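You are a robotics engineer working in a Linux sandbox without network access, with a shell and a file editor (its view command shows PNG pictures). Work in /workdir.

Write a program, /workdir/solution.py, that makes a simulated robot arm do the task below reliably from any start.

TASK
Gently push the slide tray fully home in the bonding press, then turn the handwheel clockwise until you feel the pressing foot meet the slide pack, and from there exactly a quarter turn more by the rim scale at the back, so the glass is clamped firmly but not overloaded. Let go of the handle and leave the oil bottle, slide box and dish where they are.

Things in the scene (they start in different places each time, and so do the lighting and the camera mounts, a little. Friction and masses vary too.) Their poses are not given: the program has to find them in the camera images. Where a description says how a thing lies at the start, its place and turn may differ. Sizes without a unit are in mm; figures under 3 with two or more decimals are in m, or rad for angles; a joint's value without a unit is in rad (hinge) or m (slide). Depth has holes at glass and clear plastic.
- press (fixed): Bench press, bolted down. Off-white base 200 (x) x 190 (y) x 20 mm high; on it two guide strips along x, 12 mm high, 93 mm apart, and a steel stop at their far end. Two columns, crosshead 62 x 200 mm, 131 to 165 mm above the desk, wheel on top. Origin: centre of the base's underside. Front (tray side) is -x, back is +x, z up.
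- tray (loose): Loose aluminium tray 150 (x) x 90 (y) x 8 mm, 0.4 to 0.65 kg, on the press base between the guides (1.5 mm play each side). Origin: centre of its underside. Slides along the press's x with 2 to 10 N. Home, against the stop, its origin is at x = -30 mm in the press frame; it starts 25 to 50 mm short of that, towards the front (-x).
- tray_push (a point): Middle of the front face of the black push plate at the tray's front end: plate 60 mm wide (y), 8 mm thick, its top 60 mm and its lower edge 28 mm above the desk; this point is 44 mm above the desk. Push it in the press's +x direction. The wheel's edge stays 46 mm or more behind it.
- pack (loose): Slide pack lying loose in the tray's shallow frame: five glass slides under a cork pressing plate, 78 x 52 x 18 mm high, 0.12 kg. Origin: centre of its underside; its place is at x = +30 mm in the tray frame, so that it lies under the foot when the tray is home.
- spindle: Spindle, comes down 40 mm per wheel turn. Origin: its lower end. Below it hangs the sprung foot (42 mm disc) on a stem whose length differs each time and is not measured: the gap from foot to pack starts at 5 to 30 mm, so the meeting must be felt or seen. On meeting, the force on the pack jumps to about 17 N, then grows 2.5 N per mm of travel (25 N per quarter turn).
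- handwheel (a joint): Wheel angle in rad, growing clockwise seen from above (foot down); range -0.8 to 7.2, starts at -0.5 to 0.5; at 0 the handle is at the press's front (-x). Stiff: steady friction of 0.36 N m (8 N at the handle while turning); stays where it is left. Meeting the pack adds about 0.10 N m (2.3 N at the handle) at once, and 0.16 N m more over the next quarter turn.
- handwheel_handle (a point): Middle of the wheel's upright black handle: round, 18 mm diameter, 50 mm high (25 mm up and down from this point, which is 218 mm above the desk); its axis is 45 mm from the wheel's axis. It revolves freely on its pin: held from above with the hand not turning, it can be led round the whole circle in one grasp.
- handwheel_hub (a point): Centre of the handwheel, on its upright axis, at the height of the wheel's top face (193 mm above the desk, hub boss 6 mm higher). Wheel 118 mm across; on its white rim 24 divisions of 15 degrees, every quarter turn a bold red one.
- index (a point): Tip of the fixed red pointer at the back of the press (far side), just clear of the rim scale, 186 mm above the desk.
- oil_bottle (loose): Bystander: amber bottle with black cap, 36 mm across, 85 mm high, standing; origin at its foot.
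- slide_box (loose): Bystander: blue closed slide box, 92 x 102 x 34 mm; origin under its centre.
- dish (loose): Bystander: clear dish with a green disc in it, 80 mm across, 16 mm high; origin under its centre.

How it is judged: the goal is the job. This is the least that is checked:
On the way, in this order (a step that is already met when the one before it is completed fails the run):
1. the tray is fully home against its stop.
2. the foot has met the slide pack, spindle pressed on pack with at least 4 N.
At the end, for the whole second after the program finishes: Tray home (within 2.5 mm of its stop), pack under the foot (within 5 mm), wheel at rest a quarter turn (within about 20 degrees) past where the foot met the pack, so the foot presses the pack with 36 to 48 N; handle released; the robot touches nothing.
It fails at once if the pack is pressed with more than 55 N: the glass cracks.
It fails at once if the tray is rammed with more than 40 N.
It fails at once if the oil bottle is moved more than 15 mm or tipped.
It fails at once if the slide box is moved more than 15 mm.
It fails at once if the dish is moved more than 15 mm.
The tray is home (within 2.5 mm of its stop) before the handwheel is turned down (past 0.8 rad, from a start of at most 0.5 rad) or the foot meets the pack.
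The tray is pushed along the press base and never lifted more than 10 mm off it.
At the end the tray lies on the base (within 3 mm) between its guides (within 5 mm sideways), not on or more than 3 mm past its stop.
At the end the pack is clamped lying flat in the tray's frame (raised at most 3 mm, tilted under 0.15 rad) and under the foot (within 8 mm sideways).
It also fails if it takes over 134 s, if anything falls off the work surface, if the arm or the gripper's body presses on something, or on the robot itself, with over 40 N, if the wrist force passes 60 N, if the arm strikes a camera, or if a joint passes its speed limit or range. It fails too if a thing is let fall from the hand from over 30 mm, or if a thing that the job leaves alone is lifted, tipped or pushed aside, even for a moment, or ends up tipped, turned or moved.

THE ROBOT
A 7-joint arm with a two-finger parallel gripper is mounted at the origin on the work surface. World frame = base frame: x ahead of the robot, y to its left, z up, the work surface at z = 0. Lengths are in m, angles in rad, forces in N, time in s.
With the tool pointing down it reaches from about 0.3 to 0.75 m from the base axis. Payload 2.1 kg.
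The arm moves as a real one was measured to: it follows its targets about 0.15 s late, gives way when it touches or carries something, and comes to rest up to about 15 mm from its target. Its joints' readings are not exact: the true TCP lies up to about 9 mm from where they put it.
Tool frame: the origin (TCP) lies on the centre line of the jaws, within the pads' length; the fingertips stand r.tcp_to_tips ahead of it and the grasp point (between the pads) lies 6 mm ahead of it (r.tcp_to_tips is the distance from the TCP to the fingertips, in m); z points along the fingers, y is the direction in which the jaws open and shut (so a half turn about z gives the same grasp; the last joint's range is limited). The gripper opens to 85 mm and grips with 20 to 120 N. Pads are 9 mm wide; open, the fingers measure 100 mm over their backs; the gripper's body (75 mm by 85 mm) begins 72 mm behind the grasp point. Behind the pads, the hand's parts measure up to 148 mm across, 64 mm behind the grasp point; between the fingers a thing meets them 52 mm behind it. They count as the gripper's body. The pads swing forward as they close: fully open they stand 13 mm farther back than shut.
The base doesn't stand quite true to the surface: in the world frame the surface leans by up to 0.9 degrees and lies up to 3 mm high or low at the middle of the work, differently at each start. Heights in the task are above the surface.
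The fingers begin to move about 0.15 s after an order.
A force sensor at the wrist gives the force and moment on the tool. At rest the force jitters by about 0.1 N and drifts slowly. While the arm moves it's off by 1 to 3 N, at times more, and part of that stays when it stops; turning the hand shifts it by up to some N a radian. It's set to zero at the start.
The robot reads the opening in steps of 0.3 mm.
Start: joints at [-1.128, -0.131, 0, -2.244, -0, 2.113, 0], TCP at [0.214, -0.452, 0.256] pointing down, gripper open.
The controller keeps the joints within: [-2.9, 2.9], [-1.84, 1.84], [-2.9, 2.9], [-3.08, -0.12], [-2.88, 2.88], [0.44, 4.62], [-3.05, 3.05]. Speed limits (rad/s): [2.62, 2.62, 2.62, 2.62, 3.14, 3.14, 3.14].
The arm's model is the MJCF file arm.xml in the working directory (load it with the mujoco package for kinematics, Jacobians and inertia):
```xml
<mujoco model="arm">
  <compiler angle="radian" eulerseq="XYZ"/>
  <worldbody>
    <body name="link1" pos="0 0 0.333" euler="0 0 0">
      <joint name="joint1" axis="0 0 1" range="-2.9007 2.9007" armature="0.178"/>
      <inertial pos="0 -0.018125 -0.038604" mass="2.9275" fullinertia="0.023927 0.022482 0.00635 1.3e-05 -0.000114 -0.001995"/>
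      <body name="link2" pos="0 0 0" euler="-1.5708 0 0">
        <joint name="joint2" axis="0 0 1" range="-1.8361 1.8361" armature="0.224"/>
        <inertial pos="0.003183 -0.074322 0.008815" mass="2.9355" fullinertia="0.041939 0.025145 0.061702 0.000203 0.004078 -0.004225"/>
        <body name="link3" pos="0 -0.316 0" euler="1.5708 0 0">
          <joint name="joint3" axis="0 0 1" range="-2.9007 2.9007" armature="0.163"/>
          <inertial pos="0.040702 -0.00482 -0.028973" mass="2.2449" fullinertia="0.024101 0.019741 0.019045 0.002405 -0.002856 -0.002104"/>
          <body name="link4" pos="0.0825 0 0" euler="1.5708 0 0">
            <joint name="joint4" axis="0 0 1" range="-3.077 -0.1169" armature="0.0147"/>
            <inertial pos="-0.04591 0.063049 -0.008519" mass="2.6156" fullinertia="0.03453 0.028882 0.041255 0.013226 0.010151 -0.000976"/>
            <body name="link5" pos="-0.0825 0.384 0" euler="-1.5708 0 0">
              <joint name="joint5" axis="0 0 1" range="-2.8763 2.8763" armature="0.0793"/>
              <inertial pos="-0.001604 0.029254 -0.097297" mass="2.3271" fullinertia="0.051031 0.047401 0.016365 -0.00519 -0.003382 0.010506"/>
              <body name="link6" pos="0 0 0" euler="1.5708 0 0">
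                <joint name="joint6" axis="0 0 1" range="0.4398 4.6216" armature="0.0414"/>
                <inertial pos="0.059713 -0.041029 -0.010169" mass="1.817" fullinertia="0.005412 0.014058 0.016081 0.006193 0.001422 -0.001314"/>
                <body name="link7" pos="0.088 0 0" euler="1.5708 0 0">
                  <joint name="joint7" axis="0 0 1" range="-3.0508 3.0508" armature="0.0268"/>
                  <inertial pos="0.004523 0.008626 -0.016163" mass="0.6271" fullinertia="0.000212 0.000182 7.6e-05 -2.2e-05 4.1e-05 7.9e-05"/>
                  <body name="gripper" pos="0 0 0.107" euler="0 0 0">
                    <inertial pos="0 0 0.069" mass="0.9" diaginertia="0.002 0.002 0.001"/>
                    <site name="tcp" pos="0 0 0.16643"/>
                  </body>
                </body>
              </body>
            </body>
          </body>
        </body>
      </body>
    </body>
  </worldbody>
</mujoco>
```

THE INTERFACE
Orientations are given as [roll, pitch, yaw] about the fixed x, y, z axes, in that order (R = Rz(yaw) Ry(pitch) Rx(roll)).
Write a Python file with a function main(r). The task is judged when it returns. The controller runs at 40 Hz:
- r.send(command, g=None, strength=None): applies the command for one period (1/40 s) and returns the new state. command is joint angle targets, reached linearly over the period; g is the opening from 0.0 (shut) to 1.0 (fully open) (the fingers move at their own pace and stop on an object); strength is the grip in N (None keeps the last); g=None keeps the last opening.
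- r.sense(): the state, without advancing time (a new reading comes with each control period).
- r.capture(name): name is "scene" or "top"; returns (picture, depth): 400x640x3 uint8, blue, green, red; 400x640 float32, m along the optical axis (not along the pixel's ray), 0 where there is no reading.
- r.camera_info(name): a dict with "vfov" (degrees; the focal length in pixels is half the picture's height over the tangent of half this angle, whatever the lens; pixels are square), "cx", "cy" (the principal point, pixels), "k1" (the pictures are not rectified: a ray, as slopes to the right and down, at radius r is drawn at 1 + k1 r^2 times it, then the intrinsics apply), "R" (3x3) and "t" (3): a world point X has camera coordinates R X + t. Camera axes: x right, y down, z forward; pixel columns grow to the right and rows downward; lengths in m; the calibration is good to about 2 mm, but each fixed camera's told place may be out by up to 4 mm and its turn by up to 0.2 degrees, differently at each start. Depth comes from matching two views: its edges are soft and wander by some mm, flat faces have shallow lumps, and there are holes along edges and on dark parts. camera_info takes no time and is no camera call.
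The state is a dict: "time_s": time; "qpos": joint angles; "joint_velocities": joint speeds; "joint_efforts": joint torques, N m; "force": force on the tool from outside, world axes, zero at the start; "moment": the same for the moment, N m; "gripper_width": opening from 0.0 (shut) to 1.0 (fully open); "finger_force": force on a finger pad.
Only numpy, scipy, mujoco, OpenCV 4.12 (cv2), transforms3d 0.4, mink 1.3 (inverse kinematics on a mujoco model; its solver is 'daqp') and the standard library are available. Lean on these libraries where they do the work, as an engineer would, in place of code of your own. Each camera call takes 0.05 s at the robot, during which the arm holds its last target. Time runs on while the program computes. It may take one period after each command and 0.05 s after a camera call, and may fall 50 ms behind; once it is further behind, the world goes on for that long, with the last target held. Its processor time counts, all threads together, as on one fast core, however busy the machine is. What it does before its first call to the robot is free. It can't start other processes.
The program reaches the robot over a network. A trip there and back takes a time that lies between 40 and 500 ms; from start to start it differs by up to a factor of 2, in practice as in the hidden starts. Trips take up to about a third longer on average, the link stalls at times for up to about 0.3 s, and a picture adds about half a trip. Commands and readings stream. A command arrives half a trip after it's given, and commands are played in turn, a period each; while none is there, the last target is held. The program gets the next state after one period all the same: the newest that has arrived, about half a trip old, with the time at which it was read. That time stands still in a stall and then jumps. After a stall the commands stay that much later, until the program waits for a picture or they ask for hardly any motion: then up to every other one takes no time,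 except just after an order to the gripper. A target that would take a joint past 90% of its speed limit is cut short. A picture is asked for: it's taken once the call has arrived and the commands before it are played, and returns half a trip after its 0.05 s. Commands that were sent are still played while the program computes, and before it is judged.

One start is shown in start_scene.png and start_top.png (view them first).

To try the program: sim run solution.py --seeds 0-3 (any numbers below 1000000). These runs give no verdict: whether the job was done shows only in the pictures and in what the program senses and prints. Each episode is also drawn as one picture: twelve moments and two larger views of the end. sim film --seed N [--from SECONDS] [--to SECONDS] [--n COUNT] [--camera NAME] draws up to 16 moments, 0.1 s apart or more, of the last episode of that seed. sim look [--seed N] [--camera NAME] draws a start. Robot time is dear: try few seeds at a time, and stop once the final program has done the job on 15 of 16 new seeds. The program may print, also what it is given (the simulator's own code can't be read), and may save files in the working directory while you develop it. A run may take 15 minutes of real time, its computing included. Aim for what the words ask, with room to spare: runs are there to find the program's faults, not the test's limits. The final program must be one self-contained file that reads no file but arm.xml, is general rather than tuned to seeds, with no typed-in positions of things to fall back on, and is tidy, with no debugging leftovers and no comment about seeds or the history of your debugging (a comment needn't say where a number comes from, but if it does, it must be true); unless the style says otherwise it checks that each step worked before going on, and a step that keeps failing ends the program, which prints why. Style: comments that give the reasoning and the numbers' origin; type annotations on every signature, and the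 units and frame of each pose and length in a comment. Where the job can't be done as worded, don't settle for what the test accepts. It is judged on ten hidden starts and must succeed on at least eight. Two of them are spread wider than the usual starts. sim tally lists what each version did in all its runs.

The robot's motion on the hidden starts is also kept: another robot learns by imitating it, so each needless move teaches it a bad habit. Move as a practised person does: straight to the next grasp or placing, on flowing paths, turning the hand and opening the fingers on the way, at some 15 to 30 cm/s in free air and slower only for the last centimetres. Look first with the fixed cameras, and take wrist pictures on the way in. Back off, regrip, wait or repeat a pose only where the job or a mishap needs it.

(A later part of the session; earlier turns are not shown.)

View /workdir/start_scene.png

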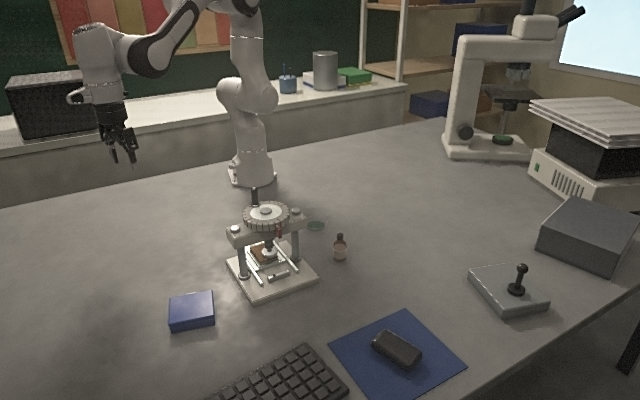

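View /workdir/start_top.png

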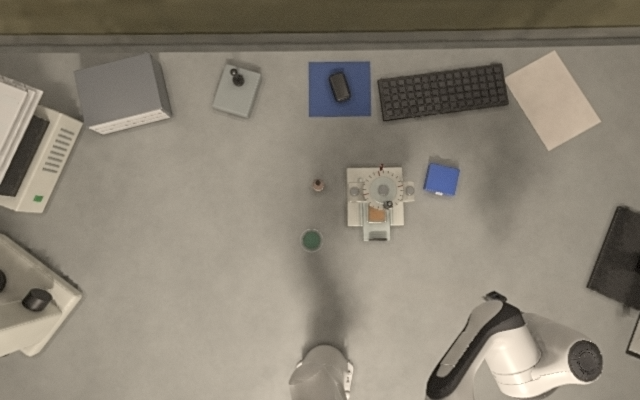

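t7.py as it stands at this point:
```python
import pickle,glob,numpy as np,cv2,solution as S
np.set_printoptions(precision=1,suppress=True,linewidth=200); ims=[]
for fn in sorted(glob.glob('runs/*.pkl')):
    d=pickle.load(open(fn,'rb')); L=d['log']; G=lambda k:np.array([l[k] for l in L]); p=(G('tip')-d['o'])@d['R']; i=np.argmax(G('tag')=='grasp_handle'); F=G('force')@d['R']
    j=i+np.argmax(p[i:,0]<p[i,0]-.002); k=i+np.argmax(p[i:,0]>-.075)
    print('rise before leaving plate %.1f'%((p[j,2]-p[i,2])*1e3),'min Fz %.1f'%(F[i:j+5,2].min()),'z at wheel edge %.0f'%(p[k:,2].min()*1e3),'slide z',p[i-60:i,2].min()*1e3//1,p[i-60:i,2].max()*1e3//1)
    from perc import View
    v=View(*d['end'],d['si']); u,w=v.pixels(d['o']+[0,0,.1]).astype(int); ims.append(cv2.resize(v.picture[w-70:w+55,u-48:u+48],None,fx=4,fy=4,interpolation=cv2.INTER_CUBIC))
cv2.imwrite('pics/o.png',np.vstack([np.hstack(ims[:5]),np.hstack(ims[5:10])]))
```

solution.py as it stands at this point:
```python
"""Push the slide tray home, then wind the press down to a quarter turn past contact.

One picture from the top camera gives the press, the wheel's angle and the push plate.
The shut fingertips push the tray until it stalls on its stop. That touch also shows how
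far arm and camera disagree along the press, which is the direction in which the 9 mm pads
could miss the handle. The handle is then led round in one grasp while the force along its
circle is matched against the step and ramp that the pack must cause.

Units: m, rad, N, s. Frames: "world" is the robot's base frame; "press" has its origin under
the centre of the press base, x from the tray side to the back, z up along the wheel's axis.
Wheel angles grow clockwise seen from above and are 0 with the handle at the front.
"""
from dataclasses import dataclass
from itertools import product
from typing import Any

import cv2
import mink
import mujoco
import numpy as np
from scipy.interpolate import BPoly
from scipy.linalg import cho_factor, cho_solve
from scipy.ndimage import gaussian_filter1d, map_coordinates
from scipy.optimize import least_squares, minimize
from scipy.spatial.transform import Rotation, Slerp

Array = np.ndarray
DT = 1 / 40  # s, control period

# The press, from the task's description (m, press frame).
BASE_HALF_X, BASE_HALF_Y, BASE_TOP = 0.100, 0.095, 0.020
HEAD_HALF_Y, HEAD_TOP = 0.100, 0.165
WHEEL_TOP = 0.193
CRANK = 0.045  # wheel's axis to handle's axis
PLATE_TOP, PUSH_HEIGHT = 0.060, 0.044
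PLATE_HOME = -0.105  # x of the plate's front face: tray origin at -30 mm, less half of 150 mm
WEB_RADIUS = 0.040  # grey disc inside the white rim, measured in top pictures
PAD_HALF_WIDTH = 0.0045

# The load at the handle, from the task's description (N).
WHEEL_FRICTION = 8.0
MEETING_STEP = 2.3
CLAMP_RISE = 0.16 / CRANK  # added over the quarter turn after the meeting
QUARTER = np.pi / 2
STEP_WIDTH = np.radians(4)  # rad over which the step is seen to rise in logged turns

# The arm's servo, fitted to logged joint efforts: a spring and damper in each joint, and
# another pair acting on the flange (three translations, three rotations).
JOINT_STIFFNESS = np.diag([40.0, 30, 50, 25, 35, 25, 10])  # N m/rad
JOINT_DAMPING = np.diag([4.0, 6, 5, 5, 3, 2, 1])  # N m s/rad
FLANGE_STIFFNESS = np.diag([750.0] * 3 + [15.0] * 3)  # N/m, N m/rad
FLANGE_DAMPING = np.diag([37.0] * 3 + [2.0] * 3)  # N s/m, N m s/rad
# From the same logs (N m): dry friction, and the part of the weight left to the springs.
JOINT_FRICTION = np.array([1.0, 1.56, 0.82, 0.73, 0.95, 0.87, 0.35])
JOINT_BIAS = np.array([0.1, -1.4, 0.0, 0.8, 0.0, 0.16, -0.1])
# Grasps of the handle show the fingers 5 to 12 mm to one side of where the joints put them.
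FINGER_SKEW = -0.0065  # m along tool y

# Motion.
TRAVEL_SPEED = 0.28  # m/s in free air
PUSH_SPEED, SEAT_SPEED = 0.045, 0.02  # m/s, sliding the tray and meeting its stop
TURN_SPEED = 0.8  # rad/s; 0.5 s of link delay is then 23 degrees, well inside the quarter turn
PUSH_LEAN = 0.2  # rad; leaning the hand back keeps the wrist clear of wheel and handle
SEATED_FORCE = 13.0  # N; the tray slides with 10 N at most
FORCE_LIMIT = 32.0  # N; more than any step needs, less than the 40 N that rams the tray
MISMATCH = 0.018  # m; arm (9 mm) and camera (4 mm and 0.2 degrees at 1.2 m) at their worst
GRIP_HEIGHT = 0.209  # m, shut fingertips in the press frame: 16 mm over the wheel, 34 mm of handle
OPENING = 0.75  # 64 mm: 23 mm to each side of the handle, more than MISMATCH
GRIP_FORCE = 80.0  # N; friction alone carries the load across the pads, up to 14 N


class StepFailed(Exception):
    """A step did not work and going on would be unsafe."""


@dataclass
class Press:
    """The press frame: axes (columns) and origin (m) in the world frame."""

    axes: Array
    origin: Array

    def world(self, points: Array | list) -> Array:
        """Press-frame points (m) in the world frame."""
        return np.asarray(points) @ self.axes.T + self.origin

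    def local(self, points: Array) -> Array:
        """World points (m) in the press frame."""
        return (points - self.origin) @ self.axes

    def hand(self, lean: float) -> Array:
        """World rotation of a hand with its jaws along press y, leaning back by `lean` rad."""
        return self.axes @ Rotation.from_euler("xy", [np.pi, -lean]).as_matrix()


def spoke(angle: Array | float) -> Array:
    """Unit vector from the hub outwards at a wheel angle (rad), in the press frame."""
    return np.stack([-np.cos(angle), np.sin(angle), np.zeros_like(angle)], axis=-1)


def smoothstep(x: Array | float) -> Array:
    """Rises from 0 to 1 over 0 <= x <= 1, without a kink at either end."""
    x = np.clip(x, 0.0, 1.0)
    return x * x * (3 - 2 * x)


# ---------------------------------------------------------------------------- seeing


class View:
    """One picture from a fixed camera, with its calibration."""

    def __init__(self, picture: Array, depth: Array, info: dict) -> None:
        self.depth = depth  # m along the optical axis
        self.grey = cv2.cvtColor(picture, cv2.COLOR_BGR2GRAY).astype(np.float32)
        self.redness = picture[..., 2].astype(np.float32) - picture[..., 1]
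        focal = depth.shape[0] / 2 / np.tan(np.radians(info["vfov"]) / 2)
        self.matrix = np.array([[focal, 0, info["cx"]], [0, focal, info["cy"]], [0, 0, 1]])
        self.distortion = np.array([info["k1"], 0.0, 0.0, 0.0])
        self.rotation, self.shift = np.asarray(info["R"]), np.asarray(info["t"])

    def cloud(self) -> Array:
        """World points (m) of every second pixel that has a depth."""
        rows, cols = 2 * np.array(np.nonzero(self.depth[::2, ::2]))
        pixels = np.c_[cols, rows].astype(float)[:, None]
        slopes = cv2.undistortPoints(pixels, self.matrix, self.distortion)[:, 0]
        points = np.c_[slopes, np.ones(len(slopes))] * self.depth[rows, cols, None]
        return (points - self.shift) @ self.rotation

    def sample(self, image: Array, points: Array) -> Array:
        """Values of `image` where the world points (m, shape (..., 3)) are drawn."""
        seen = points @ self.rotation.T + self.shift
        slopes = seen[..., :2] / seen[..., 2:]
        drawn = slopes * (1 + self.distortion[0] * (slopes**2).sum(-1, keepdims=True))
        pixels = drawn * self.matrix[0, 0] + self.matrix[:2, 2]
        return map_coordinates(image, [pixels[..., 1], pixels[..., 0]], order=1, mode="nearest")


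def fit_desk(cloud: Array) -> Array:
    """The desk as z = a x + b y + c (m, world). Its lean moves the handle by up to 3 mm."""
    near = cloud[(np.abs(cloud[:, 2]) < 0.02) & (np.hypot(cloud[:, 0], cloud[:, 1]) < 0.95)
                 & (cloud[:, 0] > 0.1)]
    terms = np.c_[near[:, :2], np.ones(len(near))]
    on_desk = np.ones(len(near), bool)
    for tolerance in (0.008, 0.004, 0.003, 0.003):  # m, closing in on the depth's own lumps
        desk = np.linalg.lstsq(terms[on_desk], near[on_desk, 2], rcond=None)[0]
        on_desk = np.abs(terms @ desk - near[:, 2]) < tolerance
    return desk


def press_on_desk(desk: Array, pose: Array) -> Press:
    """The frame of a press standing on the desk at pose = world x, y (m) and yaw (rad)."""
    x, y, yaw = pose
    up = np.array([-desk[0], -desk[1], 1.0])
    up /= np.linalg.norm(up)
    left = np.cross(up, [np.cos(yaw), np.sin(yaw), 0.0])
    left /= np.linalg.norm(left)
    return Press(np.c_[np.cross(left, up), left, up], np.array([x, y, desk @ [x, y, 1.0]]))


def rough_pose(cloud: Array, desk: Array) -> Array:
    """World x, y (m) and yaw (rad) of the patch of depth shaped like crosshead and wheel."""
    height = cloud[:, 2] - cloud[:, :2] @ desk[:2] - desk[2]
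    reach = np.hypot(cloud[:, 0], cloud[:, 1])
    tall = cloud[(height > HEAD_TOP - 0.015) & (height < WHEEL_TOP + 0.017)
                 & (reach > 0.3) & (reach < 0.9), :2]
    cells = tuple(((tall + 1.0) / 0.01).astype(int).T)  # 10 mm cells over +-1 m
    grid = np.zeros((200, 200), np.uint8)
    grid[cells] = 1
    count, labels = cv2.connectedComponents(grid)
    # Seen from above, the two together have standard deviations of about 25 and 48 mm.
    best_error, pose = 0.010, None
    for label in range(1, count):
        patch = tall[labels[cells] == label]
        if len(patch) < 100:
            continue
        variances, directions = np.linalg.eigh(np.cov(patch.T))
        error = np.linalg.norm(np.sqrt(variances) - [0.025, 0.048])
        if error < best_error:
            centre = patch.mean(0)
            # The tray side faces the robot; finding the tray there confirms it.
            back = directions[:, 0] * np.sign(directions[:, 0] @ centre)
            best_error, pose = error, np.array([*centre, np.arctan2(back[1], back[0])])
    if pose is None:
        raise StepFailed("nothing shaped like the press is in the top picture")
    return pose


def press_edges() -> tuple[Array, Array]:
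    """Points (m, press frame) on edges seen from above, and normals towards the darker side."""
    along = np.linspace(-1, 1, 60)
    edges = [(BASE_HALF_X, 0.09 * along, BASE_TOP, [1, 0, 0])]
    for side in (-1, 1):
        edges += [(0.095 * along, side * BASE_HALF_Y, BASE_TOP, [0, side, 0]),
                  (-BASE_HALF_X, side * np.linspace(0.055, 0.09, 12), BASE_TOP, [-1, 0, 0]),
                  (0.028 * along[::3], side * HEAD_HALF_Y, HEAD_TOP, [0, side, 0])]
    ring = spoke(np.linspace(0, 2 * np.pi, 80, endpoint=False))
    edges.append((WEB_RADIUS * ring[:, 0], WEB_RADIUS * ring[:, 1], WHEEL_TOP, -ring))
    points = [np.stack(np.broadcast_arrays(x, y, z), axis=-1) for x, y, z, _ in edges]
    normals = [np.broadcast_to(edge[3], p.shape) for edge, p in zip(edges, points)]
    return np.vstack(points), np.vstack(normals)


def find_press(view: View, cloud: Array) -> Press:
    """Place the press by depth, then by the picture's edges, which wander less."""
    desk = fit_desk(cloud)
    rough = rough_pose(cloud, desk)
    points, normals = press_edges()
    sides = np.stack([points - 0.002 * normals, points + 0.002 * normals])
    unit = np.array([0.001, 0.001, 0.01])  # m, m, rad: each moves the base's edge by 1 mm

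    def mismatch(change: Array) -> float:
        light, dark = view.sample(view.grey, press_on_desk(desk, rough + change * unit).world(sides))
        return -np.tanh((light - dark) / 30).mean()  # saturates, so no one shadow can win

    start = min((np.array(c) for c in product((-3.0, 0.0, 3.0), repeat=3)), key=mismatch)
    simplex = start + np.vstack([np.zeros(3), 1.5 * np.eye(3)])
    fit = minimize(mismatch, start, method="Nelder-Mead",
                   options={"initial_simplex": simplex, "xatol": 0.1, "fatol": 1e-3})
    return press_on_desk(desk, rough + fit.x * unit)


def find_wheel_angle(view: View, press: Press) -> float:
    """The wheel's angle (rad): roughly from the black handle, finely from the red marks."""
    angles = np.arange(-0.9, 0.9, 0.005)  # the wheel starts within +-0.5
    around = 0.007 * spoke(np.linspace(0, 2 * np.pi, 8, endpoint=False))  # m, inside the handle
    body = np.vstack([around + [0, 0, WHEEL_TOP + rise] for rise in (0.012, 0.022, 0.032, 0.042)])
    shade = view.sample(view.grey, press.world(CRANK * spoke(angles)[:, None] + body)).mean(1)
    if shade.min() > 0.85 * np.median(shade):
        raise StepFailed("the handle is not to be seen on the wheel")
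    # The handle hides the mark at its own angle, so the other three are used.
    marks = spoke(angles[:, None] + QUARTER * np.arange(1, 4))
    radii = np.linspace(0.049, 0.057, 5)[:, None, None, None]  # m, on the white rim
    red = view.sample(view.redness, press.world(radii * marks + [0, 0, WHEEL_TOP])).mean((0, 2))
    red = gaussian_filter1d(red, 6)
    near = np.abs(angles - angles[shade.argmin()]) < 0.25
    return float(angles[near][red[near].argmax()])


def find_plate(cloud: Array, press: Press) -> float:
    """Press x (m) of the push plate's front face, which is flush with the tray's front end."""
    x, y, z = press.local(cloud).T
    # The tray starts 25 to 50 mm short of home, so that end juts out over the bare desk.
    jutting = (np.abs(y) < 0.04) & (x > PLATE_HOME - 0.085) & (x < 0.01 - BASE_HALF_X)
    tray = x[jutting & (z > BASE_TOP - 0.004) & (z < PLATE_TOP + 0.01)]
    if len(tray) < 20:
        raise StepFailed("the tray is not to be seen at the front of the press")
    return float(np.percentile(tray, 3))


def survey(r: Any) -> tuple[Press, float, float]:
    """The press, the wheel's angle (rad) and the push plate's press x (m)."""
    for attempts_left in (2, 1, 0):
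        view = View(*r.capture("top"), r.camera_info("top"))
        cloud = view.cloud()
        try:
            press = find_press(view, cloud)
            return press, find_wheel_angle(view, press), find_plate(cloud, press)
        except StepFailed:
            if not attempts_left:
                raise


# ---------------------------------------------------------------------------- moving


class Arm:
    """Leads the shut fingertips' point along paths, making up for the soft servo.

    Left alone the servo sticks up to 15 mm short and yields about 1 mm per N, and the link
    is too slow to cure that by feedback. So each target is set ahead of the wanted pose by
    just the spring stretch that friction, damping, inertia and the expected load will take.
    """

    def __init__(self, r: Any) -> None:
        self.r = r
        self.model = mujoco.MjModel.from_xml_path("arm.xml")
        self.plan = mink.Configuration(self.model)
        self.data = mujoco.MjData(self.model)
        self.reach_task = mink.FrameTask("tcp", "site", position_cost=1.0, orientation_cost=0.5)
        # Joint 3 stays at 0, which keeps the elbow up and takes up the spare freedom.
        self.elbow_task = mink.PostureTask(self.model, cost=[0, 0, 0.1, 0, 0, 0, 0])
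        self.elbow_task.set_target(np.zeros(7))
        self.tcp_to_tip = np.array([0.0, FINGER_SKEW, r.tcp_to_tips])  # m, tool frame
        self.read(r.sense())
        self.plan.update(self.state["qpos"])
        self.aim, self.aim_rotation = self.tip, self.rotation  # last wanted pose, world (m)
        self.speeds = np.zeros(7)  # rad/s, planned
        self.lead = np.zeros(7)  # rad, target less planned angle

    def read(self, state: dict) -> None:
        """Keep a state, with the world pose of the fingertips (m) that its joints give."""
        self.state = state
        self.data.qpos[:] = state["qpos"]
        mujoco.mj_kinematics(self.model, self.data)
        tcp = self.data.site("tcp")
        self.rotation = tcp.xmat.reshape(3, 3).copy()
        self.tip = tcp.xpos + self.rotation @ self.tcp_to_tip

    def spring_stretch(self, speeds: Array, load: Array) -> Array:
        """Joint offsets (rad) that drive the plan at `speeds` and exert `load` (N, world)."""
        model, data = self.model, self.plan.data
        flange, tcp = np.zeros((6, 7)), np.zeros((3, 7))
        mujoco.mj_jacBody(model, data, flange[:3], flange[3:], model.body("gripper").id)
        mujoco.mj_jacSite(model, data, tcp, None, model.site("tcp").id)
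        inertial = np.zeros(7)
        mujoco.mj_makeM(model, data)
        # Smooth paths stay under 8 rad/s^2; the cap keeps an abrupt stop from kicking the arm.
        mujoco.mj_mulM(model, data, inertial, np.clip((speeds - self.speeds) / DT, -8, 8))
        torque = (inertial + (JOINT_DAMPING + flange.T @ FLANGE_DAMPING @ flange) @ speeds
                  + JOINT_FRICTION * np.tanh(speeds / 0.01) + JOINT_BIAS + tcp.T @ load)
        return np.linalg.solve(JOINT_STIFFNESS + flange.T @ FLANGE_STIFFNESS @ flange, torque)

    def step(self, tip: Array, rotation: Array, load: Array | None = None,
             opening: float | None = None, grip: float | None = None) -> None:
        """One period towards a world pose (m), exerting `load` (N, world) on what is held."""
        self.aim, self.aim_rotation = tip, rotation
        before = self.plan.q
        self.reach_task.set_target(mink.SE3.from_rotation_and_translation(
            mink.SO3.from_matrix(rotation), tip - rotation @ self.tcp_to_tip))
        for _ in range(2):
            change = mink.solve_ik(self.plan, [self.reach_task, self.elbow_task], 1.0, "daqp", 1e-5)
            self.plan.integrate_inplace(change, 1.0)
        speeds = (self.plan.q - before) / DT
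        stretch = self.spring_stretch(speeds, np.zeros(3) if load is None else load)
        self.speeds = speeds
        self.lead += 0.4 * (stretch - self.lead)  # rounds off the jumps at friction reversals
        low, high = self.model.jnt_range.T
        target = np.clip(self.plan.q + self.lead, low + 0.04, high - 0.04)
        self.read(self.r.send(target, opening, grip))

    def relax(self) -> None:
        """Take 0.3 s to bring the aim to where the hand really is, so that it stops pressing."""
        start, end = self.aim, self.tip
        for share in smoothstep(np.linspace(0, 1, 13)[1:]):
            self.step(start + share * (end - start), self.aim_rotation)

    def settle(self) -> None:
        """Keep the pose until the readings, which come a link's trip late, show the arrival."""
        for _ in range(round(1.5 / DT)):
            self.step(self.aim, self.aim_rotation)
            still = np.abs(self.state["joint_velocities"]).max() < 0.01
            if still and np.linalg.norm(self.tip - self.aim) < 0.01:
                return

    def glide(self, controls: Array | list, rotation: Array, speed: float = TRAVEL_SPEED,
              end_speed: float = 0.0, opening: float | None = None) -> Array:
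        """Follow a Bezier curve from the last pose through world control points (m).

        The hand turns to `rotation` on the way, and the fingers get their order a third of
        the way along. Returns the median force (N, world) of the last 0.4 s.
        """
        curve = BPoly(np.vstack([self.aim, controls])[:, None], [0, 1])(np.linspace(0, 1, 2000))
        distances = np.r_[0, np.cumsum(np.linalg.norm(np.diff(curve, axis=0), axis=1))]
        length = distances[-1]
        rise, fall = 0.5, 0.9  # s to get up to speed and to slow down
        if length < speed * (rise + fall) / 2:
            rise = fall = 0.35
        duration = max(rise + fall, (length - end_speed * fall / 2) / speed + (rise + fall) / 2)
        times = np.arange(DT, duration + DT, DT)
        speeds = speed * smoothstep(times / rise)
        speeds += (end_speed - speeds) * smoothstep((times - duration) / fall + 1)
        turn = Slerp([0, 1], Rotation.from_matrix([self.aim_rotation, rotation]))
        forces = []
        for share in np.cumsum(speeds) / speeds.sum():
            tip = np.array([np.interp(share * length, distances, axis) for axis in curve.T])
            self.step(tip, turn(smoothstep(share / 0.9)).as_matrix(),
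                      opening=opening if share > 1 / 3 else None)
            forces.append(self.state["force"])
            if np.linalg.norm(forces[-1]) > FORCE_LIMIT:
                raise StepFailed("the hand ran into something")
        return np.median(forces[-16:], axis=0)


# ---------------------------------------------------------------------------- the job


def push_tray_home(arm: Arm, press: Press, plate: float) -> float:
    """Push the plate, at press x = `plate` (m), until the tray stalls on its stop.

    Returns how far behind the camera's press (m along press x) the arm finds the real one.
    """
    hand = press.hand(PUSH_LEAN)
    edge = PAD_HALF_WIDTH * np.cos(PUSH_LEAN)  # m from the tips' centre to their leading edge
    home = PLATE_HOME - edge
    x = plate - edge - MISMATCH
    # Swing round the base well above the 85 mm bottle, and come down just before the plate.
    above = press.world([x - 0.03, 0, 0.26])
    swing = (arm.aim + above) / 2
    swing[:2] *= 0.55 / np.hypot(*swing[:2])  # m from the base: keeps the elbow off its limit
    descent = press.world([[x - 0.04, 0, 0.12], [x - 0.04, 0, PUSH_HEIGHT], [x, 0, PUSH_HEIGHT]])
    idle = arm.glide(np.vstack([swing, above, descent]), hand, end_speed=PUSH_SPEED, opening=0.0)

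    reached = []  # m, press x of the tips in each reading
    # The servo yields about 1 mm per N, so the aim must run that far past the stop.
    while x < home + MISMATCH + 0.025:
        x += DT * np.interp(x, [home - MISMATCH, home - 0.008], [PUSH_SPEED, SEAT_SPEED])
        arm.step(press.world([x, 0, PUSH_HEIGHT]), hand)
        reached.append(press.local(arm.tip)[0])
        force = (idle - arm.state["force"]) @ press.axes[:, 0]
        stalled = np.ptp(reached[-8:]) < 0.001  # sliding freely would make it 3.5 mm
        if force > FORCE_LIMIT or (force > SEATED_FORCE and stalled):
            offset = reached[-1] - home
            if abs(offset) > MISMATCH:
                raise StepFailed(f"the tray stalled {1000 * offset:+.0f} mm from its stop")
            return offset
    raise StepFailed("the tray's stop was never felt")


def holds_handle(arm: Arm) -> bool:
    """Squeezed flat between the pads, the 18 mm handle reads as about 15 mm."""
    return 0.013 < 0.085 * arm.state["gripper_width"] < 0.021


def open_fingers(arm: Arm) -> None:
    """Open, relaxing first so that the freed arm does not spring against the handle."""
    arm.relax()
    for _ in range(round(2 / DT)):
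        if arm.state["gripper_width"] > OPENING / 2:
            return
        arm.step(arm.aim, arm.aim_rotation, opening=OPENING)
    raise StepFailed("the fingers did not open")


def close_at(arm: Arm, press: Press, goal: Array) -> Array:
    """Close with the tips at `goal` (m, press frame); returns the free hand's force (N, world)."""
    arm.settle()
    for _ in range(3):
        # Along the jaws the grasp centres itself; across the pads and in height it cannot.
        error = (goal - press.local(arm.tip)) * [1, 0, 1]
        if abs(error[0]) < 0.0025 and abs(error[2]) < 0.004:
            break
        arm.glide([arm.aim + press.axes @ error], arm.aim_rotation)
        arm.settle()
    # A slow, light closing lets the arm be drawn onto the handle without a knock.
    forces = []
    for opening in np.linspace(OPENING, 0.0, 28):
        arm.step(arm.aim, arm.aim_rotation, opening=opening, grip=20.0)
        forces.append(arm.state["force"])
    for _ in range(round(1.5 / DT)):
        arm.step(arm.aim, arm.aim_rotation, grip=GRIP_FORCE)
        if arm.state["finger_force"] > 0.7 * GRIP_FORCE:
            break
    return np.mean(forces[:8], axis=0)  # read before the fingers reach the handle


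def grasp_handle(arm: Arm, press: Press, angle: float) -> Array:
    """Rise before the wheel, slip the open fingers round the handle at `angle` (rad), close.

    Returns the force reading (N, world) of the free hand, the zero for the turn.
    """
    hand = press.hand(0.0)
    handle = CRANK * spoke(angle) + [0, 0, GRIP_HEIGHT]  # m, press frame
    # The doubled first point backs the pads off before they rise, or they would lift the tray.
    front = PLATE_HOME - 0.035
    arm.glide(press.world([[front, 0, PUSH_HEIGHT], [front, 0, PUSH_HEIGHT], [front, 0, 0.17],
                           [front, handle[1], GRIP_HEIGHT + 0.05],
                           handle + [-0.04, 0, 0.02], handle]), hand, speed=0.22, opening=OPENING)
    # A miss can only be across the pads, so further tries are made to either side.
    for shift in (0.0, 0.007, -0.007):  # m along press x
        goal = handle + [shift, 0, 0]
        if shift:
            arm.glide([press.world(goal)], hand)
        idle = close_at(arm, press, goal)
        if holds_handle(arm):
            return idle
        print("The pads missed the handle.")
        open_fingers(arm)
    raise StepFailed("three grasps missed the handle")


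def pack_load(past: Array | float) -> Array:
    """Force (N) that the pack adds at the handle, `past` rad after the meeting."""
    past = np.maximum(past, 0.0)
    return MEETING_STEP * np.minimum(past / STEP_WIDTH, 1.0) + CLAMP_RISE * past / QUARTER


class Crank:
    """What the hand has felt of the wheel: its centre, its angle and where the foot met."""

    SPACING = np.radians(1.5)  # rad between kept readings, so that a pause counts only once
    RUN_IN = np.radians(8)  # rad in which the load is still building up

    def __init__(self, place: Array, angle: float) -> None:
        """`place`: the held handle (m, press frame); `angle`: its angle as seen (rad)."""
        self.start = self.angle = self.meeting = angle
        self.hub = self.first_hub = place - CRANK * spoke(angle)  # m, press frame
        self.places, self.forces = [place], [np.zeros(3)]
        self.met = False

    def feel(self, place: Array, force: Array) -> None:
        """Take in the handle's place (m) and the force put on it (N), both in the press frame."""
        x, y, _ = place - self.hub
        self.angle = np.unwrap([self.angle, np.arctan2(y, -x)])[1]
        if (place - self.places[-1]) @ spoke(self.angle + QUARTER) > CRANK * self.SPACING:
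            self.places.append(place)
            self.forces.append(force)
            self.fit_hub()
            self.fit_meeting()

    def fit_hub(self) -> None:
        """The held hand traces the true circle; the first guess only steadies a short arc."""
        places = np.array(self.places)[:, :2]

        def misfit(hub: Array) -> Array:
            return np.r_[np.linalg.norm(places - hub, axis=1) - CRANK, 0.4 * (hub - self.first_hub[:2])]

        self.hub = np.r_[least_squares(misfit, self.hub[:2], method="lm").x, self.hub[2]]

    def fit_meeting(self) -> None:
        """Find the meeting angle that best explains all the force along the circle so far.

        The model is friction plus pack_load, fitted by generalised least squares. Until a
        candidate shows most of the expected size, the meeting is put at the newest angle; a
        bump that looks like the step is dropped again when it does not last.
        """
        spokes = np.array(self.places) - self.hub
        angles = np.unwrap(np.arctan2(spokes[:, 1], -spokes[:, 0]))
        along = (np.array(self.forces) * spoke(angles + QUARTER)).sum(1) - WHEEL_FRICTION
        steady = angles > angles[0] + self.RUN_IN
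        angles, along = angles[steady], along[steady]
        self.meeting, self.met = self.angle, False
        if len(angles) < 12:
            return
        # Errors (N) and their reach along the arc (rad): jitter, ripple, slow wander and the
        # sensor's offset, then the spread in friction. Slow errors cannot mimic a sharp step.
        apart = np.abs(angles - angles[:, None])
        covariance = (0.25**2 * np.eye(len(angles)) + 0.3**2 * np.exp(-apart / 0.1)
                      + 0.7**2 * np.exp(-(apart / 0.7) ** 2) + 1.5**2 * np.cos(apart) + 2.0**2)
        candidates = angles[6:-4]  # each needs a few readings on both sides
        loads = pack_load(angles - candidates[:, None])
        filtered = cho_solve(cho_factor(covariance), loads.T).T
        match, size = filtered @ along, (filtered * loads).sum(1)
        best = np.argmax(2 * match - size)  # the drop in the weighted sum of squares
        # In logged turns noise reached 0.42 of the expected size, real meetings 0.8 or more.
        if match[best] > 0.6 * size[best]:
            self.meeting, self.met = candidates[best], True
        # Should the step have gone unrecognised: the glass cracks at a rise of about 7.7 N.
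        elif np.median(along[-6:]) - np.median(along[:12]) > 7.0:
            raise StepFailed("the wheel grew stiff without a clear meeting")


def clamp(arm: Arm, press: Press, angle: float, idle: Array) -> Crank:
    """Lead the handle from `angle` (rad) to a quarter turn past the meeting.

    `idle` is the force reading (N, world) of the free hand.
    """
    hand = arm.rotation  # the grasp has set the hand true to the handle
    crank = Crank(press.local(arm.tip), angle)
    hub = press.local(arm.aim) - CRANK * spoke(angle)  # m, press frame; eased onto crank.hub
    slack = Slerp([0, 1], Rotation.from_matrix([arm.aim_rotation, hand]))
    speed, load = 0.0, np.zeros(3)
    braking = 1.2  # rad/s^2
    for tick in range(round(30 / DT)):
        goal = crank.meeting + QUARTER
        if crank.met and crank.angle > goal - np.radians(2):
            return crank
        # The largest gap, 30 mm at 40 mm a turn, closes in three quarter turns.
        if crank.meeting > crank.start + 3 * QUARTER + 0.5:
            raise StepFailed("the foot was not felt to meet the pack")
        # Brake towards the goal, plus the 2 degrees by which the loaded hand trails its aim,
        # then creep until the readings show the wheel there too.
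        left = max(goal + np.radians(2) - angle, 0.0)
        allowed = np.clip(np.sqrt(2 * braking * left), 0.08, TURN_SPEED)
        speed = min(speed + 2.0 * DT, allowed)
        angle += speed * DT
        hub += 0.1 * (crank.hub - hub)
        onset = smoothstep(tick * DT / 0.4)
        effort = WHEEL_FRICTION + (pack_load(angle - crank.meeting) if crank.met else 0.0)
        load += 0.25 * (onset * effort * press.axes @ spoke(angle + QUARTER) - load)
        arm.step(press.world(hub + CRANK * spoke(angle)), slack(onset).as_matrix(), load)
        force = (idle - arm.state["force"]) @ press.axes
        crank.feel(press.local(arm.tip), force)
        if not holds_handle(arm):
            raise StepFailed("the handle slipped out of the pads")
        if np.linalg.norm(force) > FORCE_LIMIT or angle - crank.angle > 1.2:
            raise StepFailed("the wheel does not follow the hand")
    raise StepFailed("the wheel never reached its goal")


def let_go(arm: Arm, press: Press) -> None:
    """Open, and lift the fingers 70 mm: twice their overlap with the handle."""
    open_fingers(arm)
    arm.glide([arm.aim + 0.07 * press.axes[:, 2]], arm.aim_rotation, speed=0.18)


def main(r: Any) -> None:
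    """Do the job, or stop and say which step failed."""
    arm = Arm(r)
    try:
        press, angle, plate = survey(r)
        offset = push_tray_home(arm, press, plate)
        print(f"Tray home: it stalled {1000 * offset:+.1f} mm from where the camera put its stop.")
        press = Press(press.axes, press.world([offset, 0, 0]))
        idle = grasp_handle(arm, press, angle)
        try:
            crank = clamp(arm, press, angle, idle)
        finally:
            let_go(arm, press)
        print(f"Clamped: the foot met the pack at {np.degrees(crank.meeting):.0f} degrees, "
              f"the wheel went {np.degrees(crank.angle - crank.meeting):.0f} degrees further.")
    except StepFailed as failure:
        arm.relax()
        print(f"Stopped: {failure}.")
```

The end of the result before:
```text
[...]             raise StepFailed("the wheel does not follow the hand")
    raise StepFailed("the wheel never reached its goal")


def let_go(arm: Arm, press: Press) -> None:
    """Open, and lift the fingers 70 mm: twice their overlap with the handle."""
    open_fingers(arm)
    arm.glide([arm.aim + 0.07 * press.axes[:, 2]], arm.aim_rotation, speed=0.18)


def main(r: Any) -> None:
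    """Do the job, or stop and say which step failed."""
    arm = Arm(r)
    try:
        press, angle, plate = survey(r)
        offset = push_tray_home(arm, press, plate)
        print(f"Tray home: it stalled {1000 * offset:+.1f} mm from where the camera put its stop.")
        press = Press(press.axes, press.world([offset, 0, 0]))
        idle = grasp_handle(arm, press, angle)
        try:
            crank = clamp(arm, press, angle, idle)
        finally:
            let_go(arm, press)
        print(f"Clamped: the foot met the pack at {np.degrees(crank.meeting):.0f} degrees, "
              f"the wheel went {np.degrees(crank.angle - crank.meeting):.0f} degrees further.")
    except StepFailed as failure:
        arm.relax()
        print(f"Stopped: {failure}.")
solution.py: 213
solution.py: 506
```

```bash
cd /workdir; python - <<'E'
s=open('solution.py').read()
def rep(a,b):
    global s
    assert s.count(a)==1,a
    s=s.replace(a,b)
rep("""    # The servo yields about 1 mm per N, so the aim must run that far past the stop.
    while x < home + MISMATCH + 0.025:""","""    # The aim must run past the stop: about 1 mm per N that the servo yields, and up to 20 mm
    # more before the reading of that force is back.
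    while x < home + MISMATCH + 0.035:""")
rep("""            return np.r_[np.linalg.norm(places - hub, axis=1) - CRANK, 0.4 * (hub - self.first_hub[:2])]
""","""            off_circle = np.linalg.norm(places - hub, axis=1) - CRANK
            return np.r_[off_circle, 0.4 * (hub - self.first_hub[:2])]
""")
rep("""        light, dark = view.sample(view.grey, press_on_desk(desk, rough + change * unit).world(sides))
""","""        press = press_on_desk(desk, rough + change * unit)
        light, dark = view.sample(view.grey, press.world(sides))
""")
rep("# Smooth paths stay under 8 rad/s^2; the cap keeps an abrupt stop from kicking the arm.","# The cap (rad/s^2) keeps an abrupt change of plan from kicking the arm.")
rep("    # Seen from above, the two together have standard deviations of about 25 and 48 mm.","    # In top pictures, the two together have standard deviations of about 25 and 48 mm.")
open('solution.py','w').write(s)
E
sim run solution.py --seeds 100-107
```

```text
seed 100: ran (16.42 s)
  peaks (forces smoothed over 0.04 s; joint_speed as a share of its limit): {'wrist_N': 18.53, 'joint_speed': 0.35}
  printed:
    Tray home: it stalled +1.1 mm from where the camera put its stop.
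    Clamped: the foot met the pack at 106 degrees, the wheel went 88 degrees further.
seed 101: ran (17.89 s)
  peaks (forces smoothed over 0.04 s; joint_speed as a share of its limit): {'wrist_N': 22.64, 'joint_speed': 0.35}
  printed:
    Tray home: it stalled -4.0 mm from where the camera put its stop.
    Clamped: the foot met the pack at 103 degrees, the wheel went 88 degrees further.
seed 102: ran (18.81 s)
  peaks (forces smoothed over 0.04 s; joint_speed as a share of its limit): {'wrist_N': 21.22, 'joint_speed': 0.35}
  printed:
    Tray home: it stalled -1.0 mm from where the camera put its stop.
    Clamped: the foot met the pack at 143 degrees, the wheel went 89 degrees further.
seed 103: ran (18.16 s)
  peaks (forces smoothed over 0.04 s; joint_speed as a share of its limit): {'wrist_N': 21.04, 'joint_speed': 0.44}
  printed:
    Tray home: it stalled -4.9 mm from where the camera put its stop.
    Clamped: the foot met the pack at 167 degrees, the wheel went 88 degrees further.
seed 104: ran (18.6 s)
  peaks (forces smoothed over 0.04 s; joint_speed as a share of its limit): {'wrist_N': 21.53, 'joint_speed': 0.35}
  printed:
    Tray home: it stalled +2.3 mm from where the camera put its stop.
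    Clamped: the foot met the pack at 153 degrees, the wheel went 88 degrees further.
seed 105: ran (20.97 s)
  peaks (forces smoothed over 0.04 s; joint_speed as a share of its limit): {'wrist_N': 21.05, 'joint_speed': 0.33}
  printed:
    Tray home: it stalled -5.2 mm from where the camera put its stop.
    Clamped: the foot met the pack at 199 degrees, the wheel went 88 degrees further.
seed 106: ran (21.09 s)
  peaks (forces smoothed over 0.04 s; joint_speed as a share of its limit): {'wrist_N': 22.38, 'joint_speed': 0.37}
  printed:
    Tray home: it stalled -1.3 mm from where the camera put its stop.
    Clamped: the foot met the pack at 235 degrees, the wheel went 89 degrees further.
seed 107: ran (17.79 s)
  peaks (forces smoothed over 0.04 s; joint_speed as a share of its limit): {'wrist_N': 20.81, 'joint_speed': 0.36}
  printed:
    Tray home: it stalled -1.8 mm from where the camera put its stop.
    Clamped: the foot met the pack at 92 degrees, the wheel went 88 degrees further.
seed 100 drawn, picture: /workdir/pics/film_29_100.png
seed 101 drawn, picture: /workdir/pics/film_29_101.png
seed 102 drawn, picture: /workdir/pics/film_29_102.png
seed 103 drawn, picture: /workdir/pics/film_29_103.png
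seed 104 drawn, picture: /workdir/pics/film_29_104.png
seed 105 drawn, picture: /workdir/pics/film_29_105.png
seed 106 drawn, picture: /workdir/pics/film_29_106.png
seed 107 drawn, picture: /workdir/pics/film_29_107.png
8 run
```

```bash
cd /workdir; sim run solution.py --seeds 108-115 | grep -v drawn; python - <<'E'
import cv2,glob,numpy as np
ims=[]
for s in range(100,116):
    im=cv2.imread(glob.glob(f'pics/film_*_{s}.png')[0]); c=im[675+150:675+400,600+110:600+440].copy(); c=cv2.resize(c,None,fx=1.5,fy=1.5,interpolation=cv2.INTER_CUBIC); cv2.putText(c,str(s),(5,20),0,.7,(0,255,255)); ims.append(c)
cv2.imwrite('pics/o.png',np.vstack([np.hstack(ims[i:i+4]) for i in range(0,16,4)]))
E
sim film --seed 106 --n 16; sim tally
```

View /workdir/pics/o.png

```text
seed 108: ran (18.08 s)
  peaks (forces smoothed over 0.04 s; joint_speed as a share of its limit): {'wrist_N': 19.91, 'joint_speed': 0.36}
  printed:
    Tray home: it stalled +1.6 mm from where the camera put its stop.
    Clamped: the foot met the pack at 112 degrees, the wheel went 88 degrees further.
seed 109: ran (20.37 s)
  peaks (forces smoothed over 0.04 s; joint_speed as a share of its limit): {'wrist_N': 21.75, 'joint_speed': 0.36}
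  printed:
    Tray home: it stalled +1.7 mm from where the camera put its stop.
    Clamped: the foot met the pack at 222 degrees, the wheel went 88 degrees further.
seed 110: ran (18.45 s)
  peaks (forces smoothed over 0.04 s; joint_speed as a share of its limit): {'wrist_N': 20.17, 'joint_speed': 0.36}
  printed:
    Tray home: it stalled +6.9 mm from where the camera put its stop.
    Clamped: the foot met the pack at 134 degrees, the wheel went 88 degrees further.
seed 111: ran (15.67 s)
  peaks (forces smoothed over 0.04 s; joint_speed as a share of its limit): {'wrist_N': 20.56, 'joint_speed': 0.36}
  printed:
    Tray home: it stalled +0.1 mm from where the camera put its stop.
    Clamped: the foot met the pack at 87 degrees, the wheel went 88 degrees further.
seed 112: ran (22.07 s)
  peaks (forces smoothed over 0.04 s; joint_speed as a share of its limit): {'wrist_N': 19.75, 'joint_speed': 0.3}
  printed:
    Tray home: it stalled +3.1 mm from where the camera put its stop.
    Clamped: the foot met the pack at 230 degrees, the wheel went 88 degrees further.
seed 113: ran (19.98 s)
  peaks (forces smoothed over 0.04 s; joint_speed as a share of its limit): {'wrist_N': 19.29, 'joint_speed': 0.35}
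  printed:
    Tray home: it stalled -4.1 mm from where the camera put its stop.
    Clamped: the foot met the pack at 221 degrees, the wheel went 88 degrees further.
seed 114: ran (19.49 s)
  peaks (forces smoothed over 0.04 s; joint_speed as a share of its limit): {'wrist_N': 21.1, 'joint_speed': 0.39}
  printed:
    Tray home: it stalled +1.9 mm from where the camera put its stop.
    Clamped: the foot met the pack at 188 degrees, the wheel went 88 degrees further.
seed 115: ran (19.82 s)
  peaks (forces smoothed over 0.04 s; joint_speed as a share of its limit): {'wrist_N': 20.16, 'joint_speed': 0.33}
  printed:
    Tray home: it stalled -0.6 mm from where the camera put its stop.
    Clamped: the foot met the pack at 234 degrees, the wheel went 88 degrees further.
8 run
picture: /workdir/pics/part_0_106.png
version 1, grab.py: 6 runs, on seeds 0-5; peak wrist force 0 N, highest fall 0 mm, largest shift of a thing to be left alone 0 mm
version 2, exp.py: 2 runs, on seeds 0-1; peak wrist force 24 N, highest fall 0 mm, largest shift of a thing to be left alone 0 mm
version 3, dev.py: 2 runs, on seeds 2-3; peak wrist force 18 N, highest fall 0 mm, largest shift of a thing to be left alone 0 mm
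version 4, dev.py: 4 runs, on seeds 4-7; peak wrist force 24 N, highest fall 0 mm, largest shift of a thing to be left alone 0 mm
version 5, dev.py: 4 runs, on seeds 8-11; peak wrist force 25 N, highest fall 0 mm, largest shift of a thing to be left alone 0 mm
version 6, dev.py: 1 runs, on seeds 9; peak wrist force 19 N, highest fall 0 mm, largest shift of a thing to be left alone 0 mm
version 7, dev.py: 1 runs, on seeds 5; peak wrist force 20 N, highest fall 0 mm, largest shift of a thing to be left alone 0 mm
version 8, dev.py: 1 runs, on seeds 9; peak wrist force 19 N, highest fall 0 mm, largest shift of a thing to be left alone 0 mm
version 9, solution.py as it stands: 16 runs, on seeds 100-115; peak wrist force 23 N, highest fall 0 mm, largest shift of a thing to be left alone 0 mm
```

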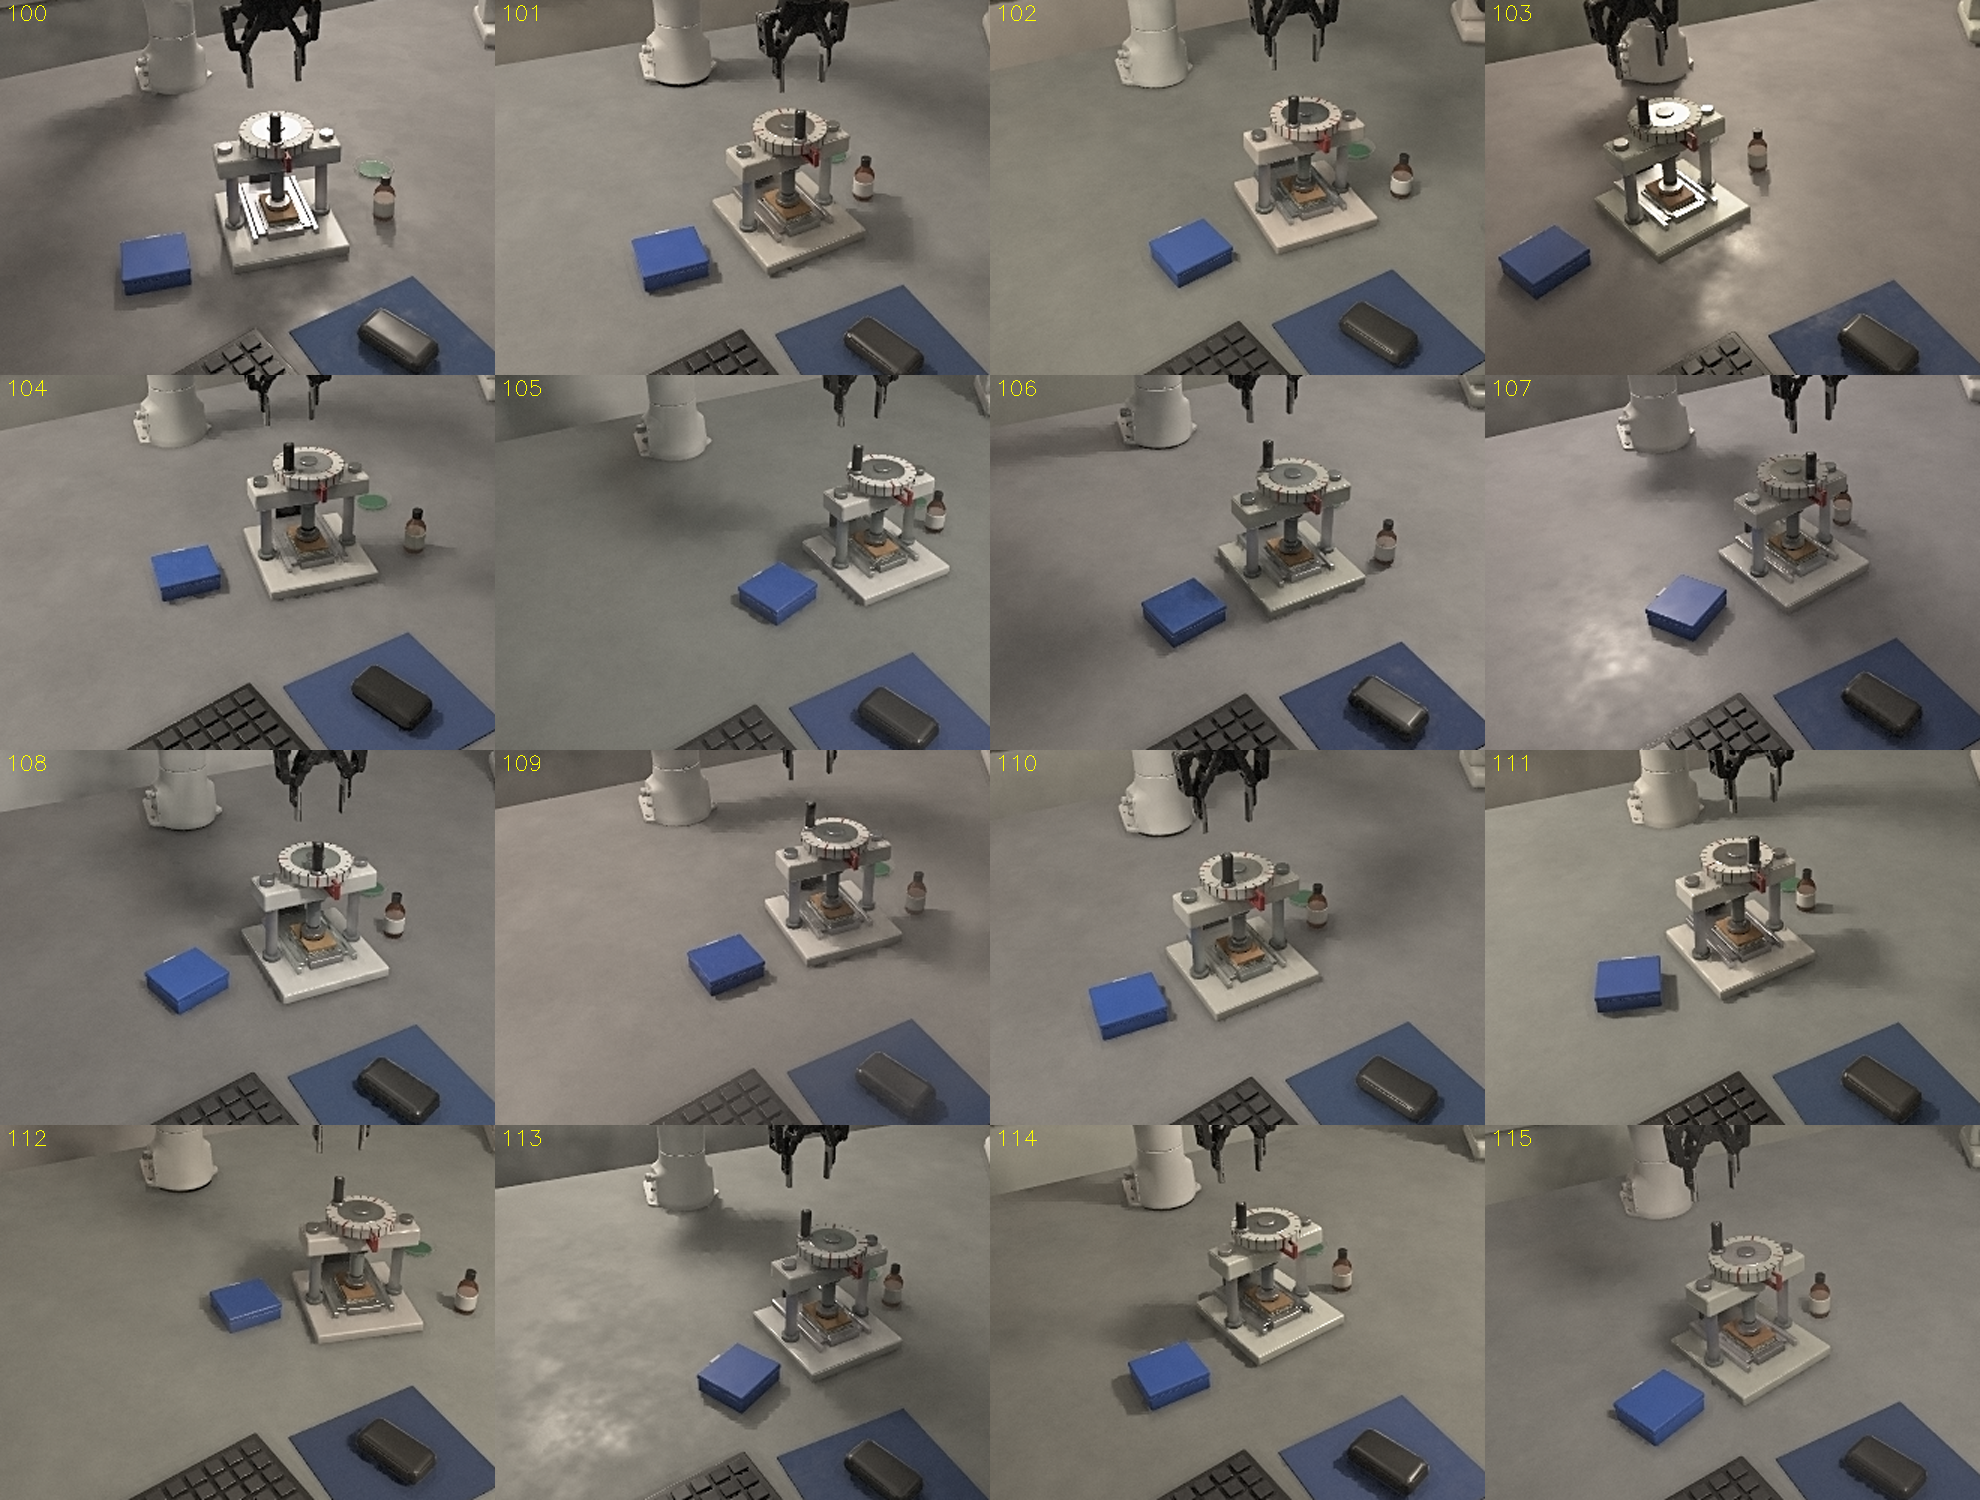

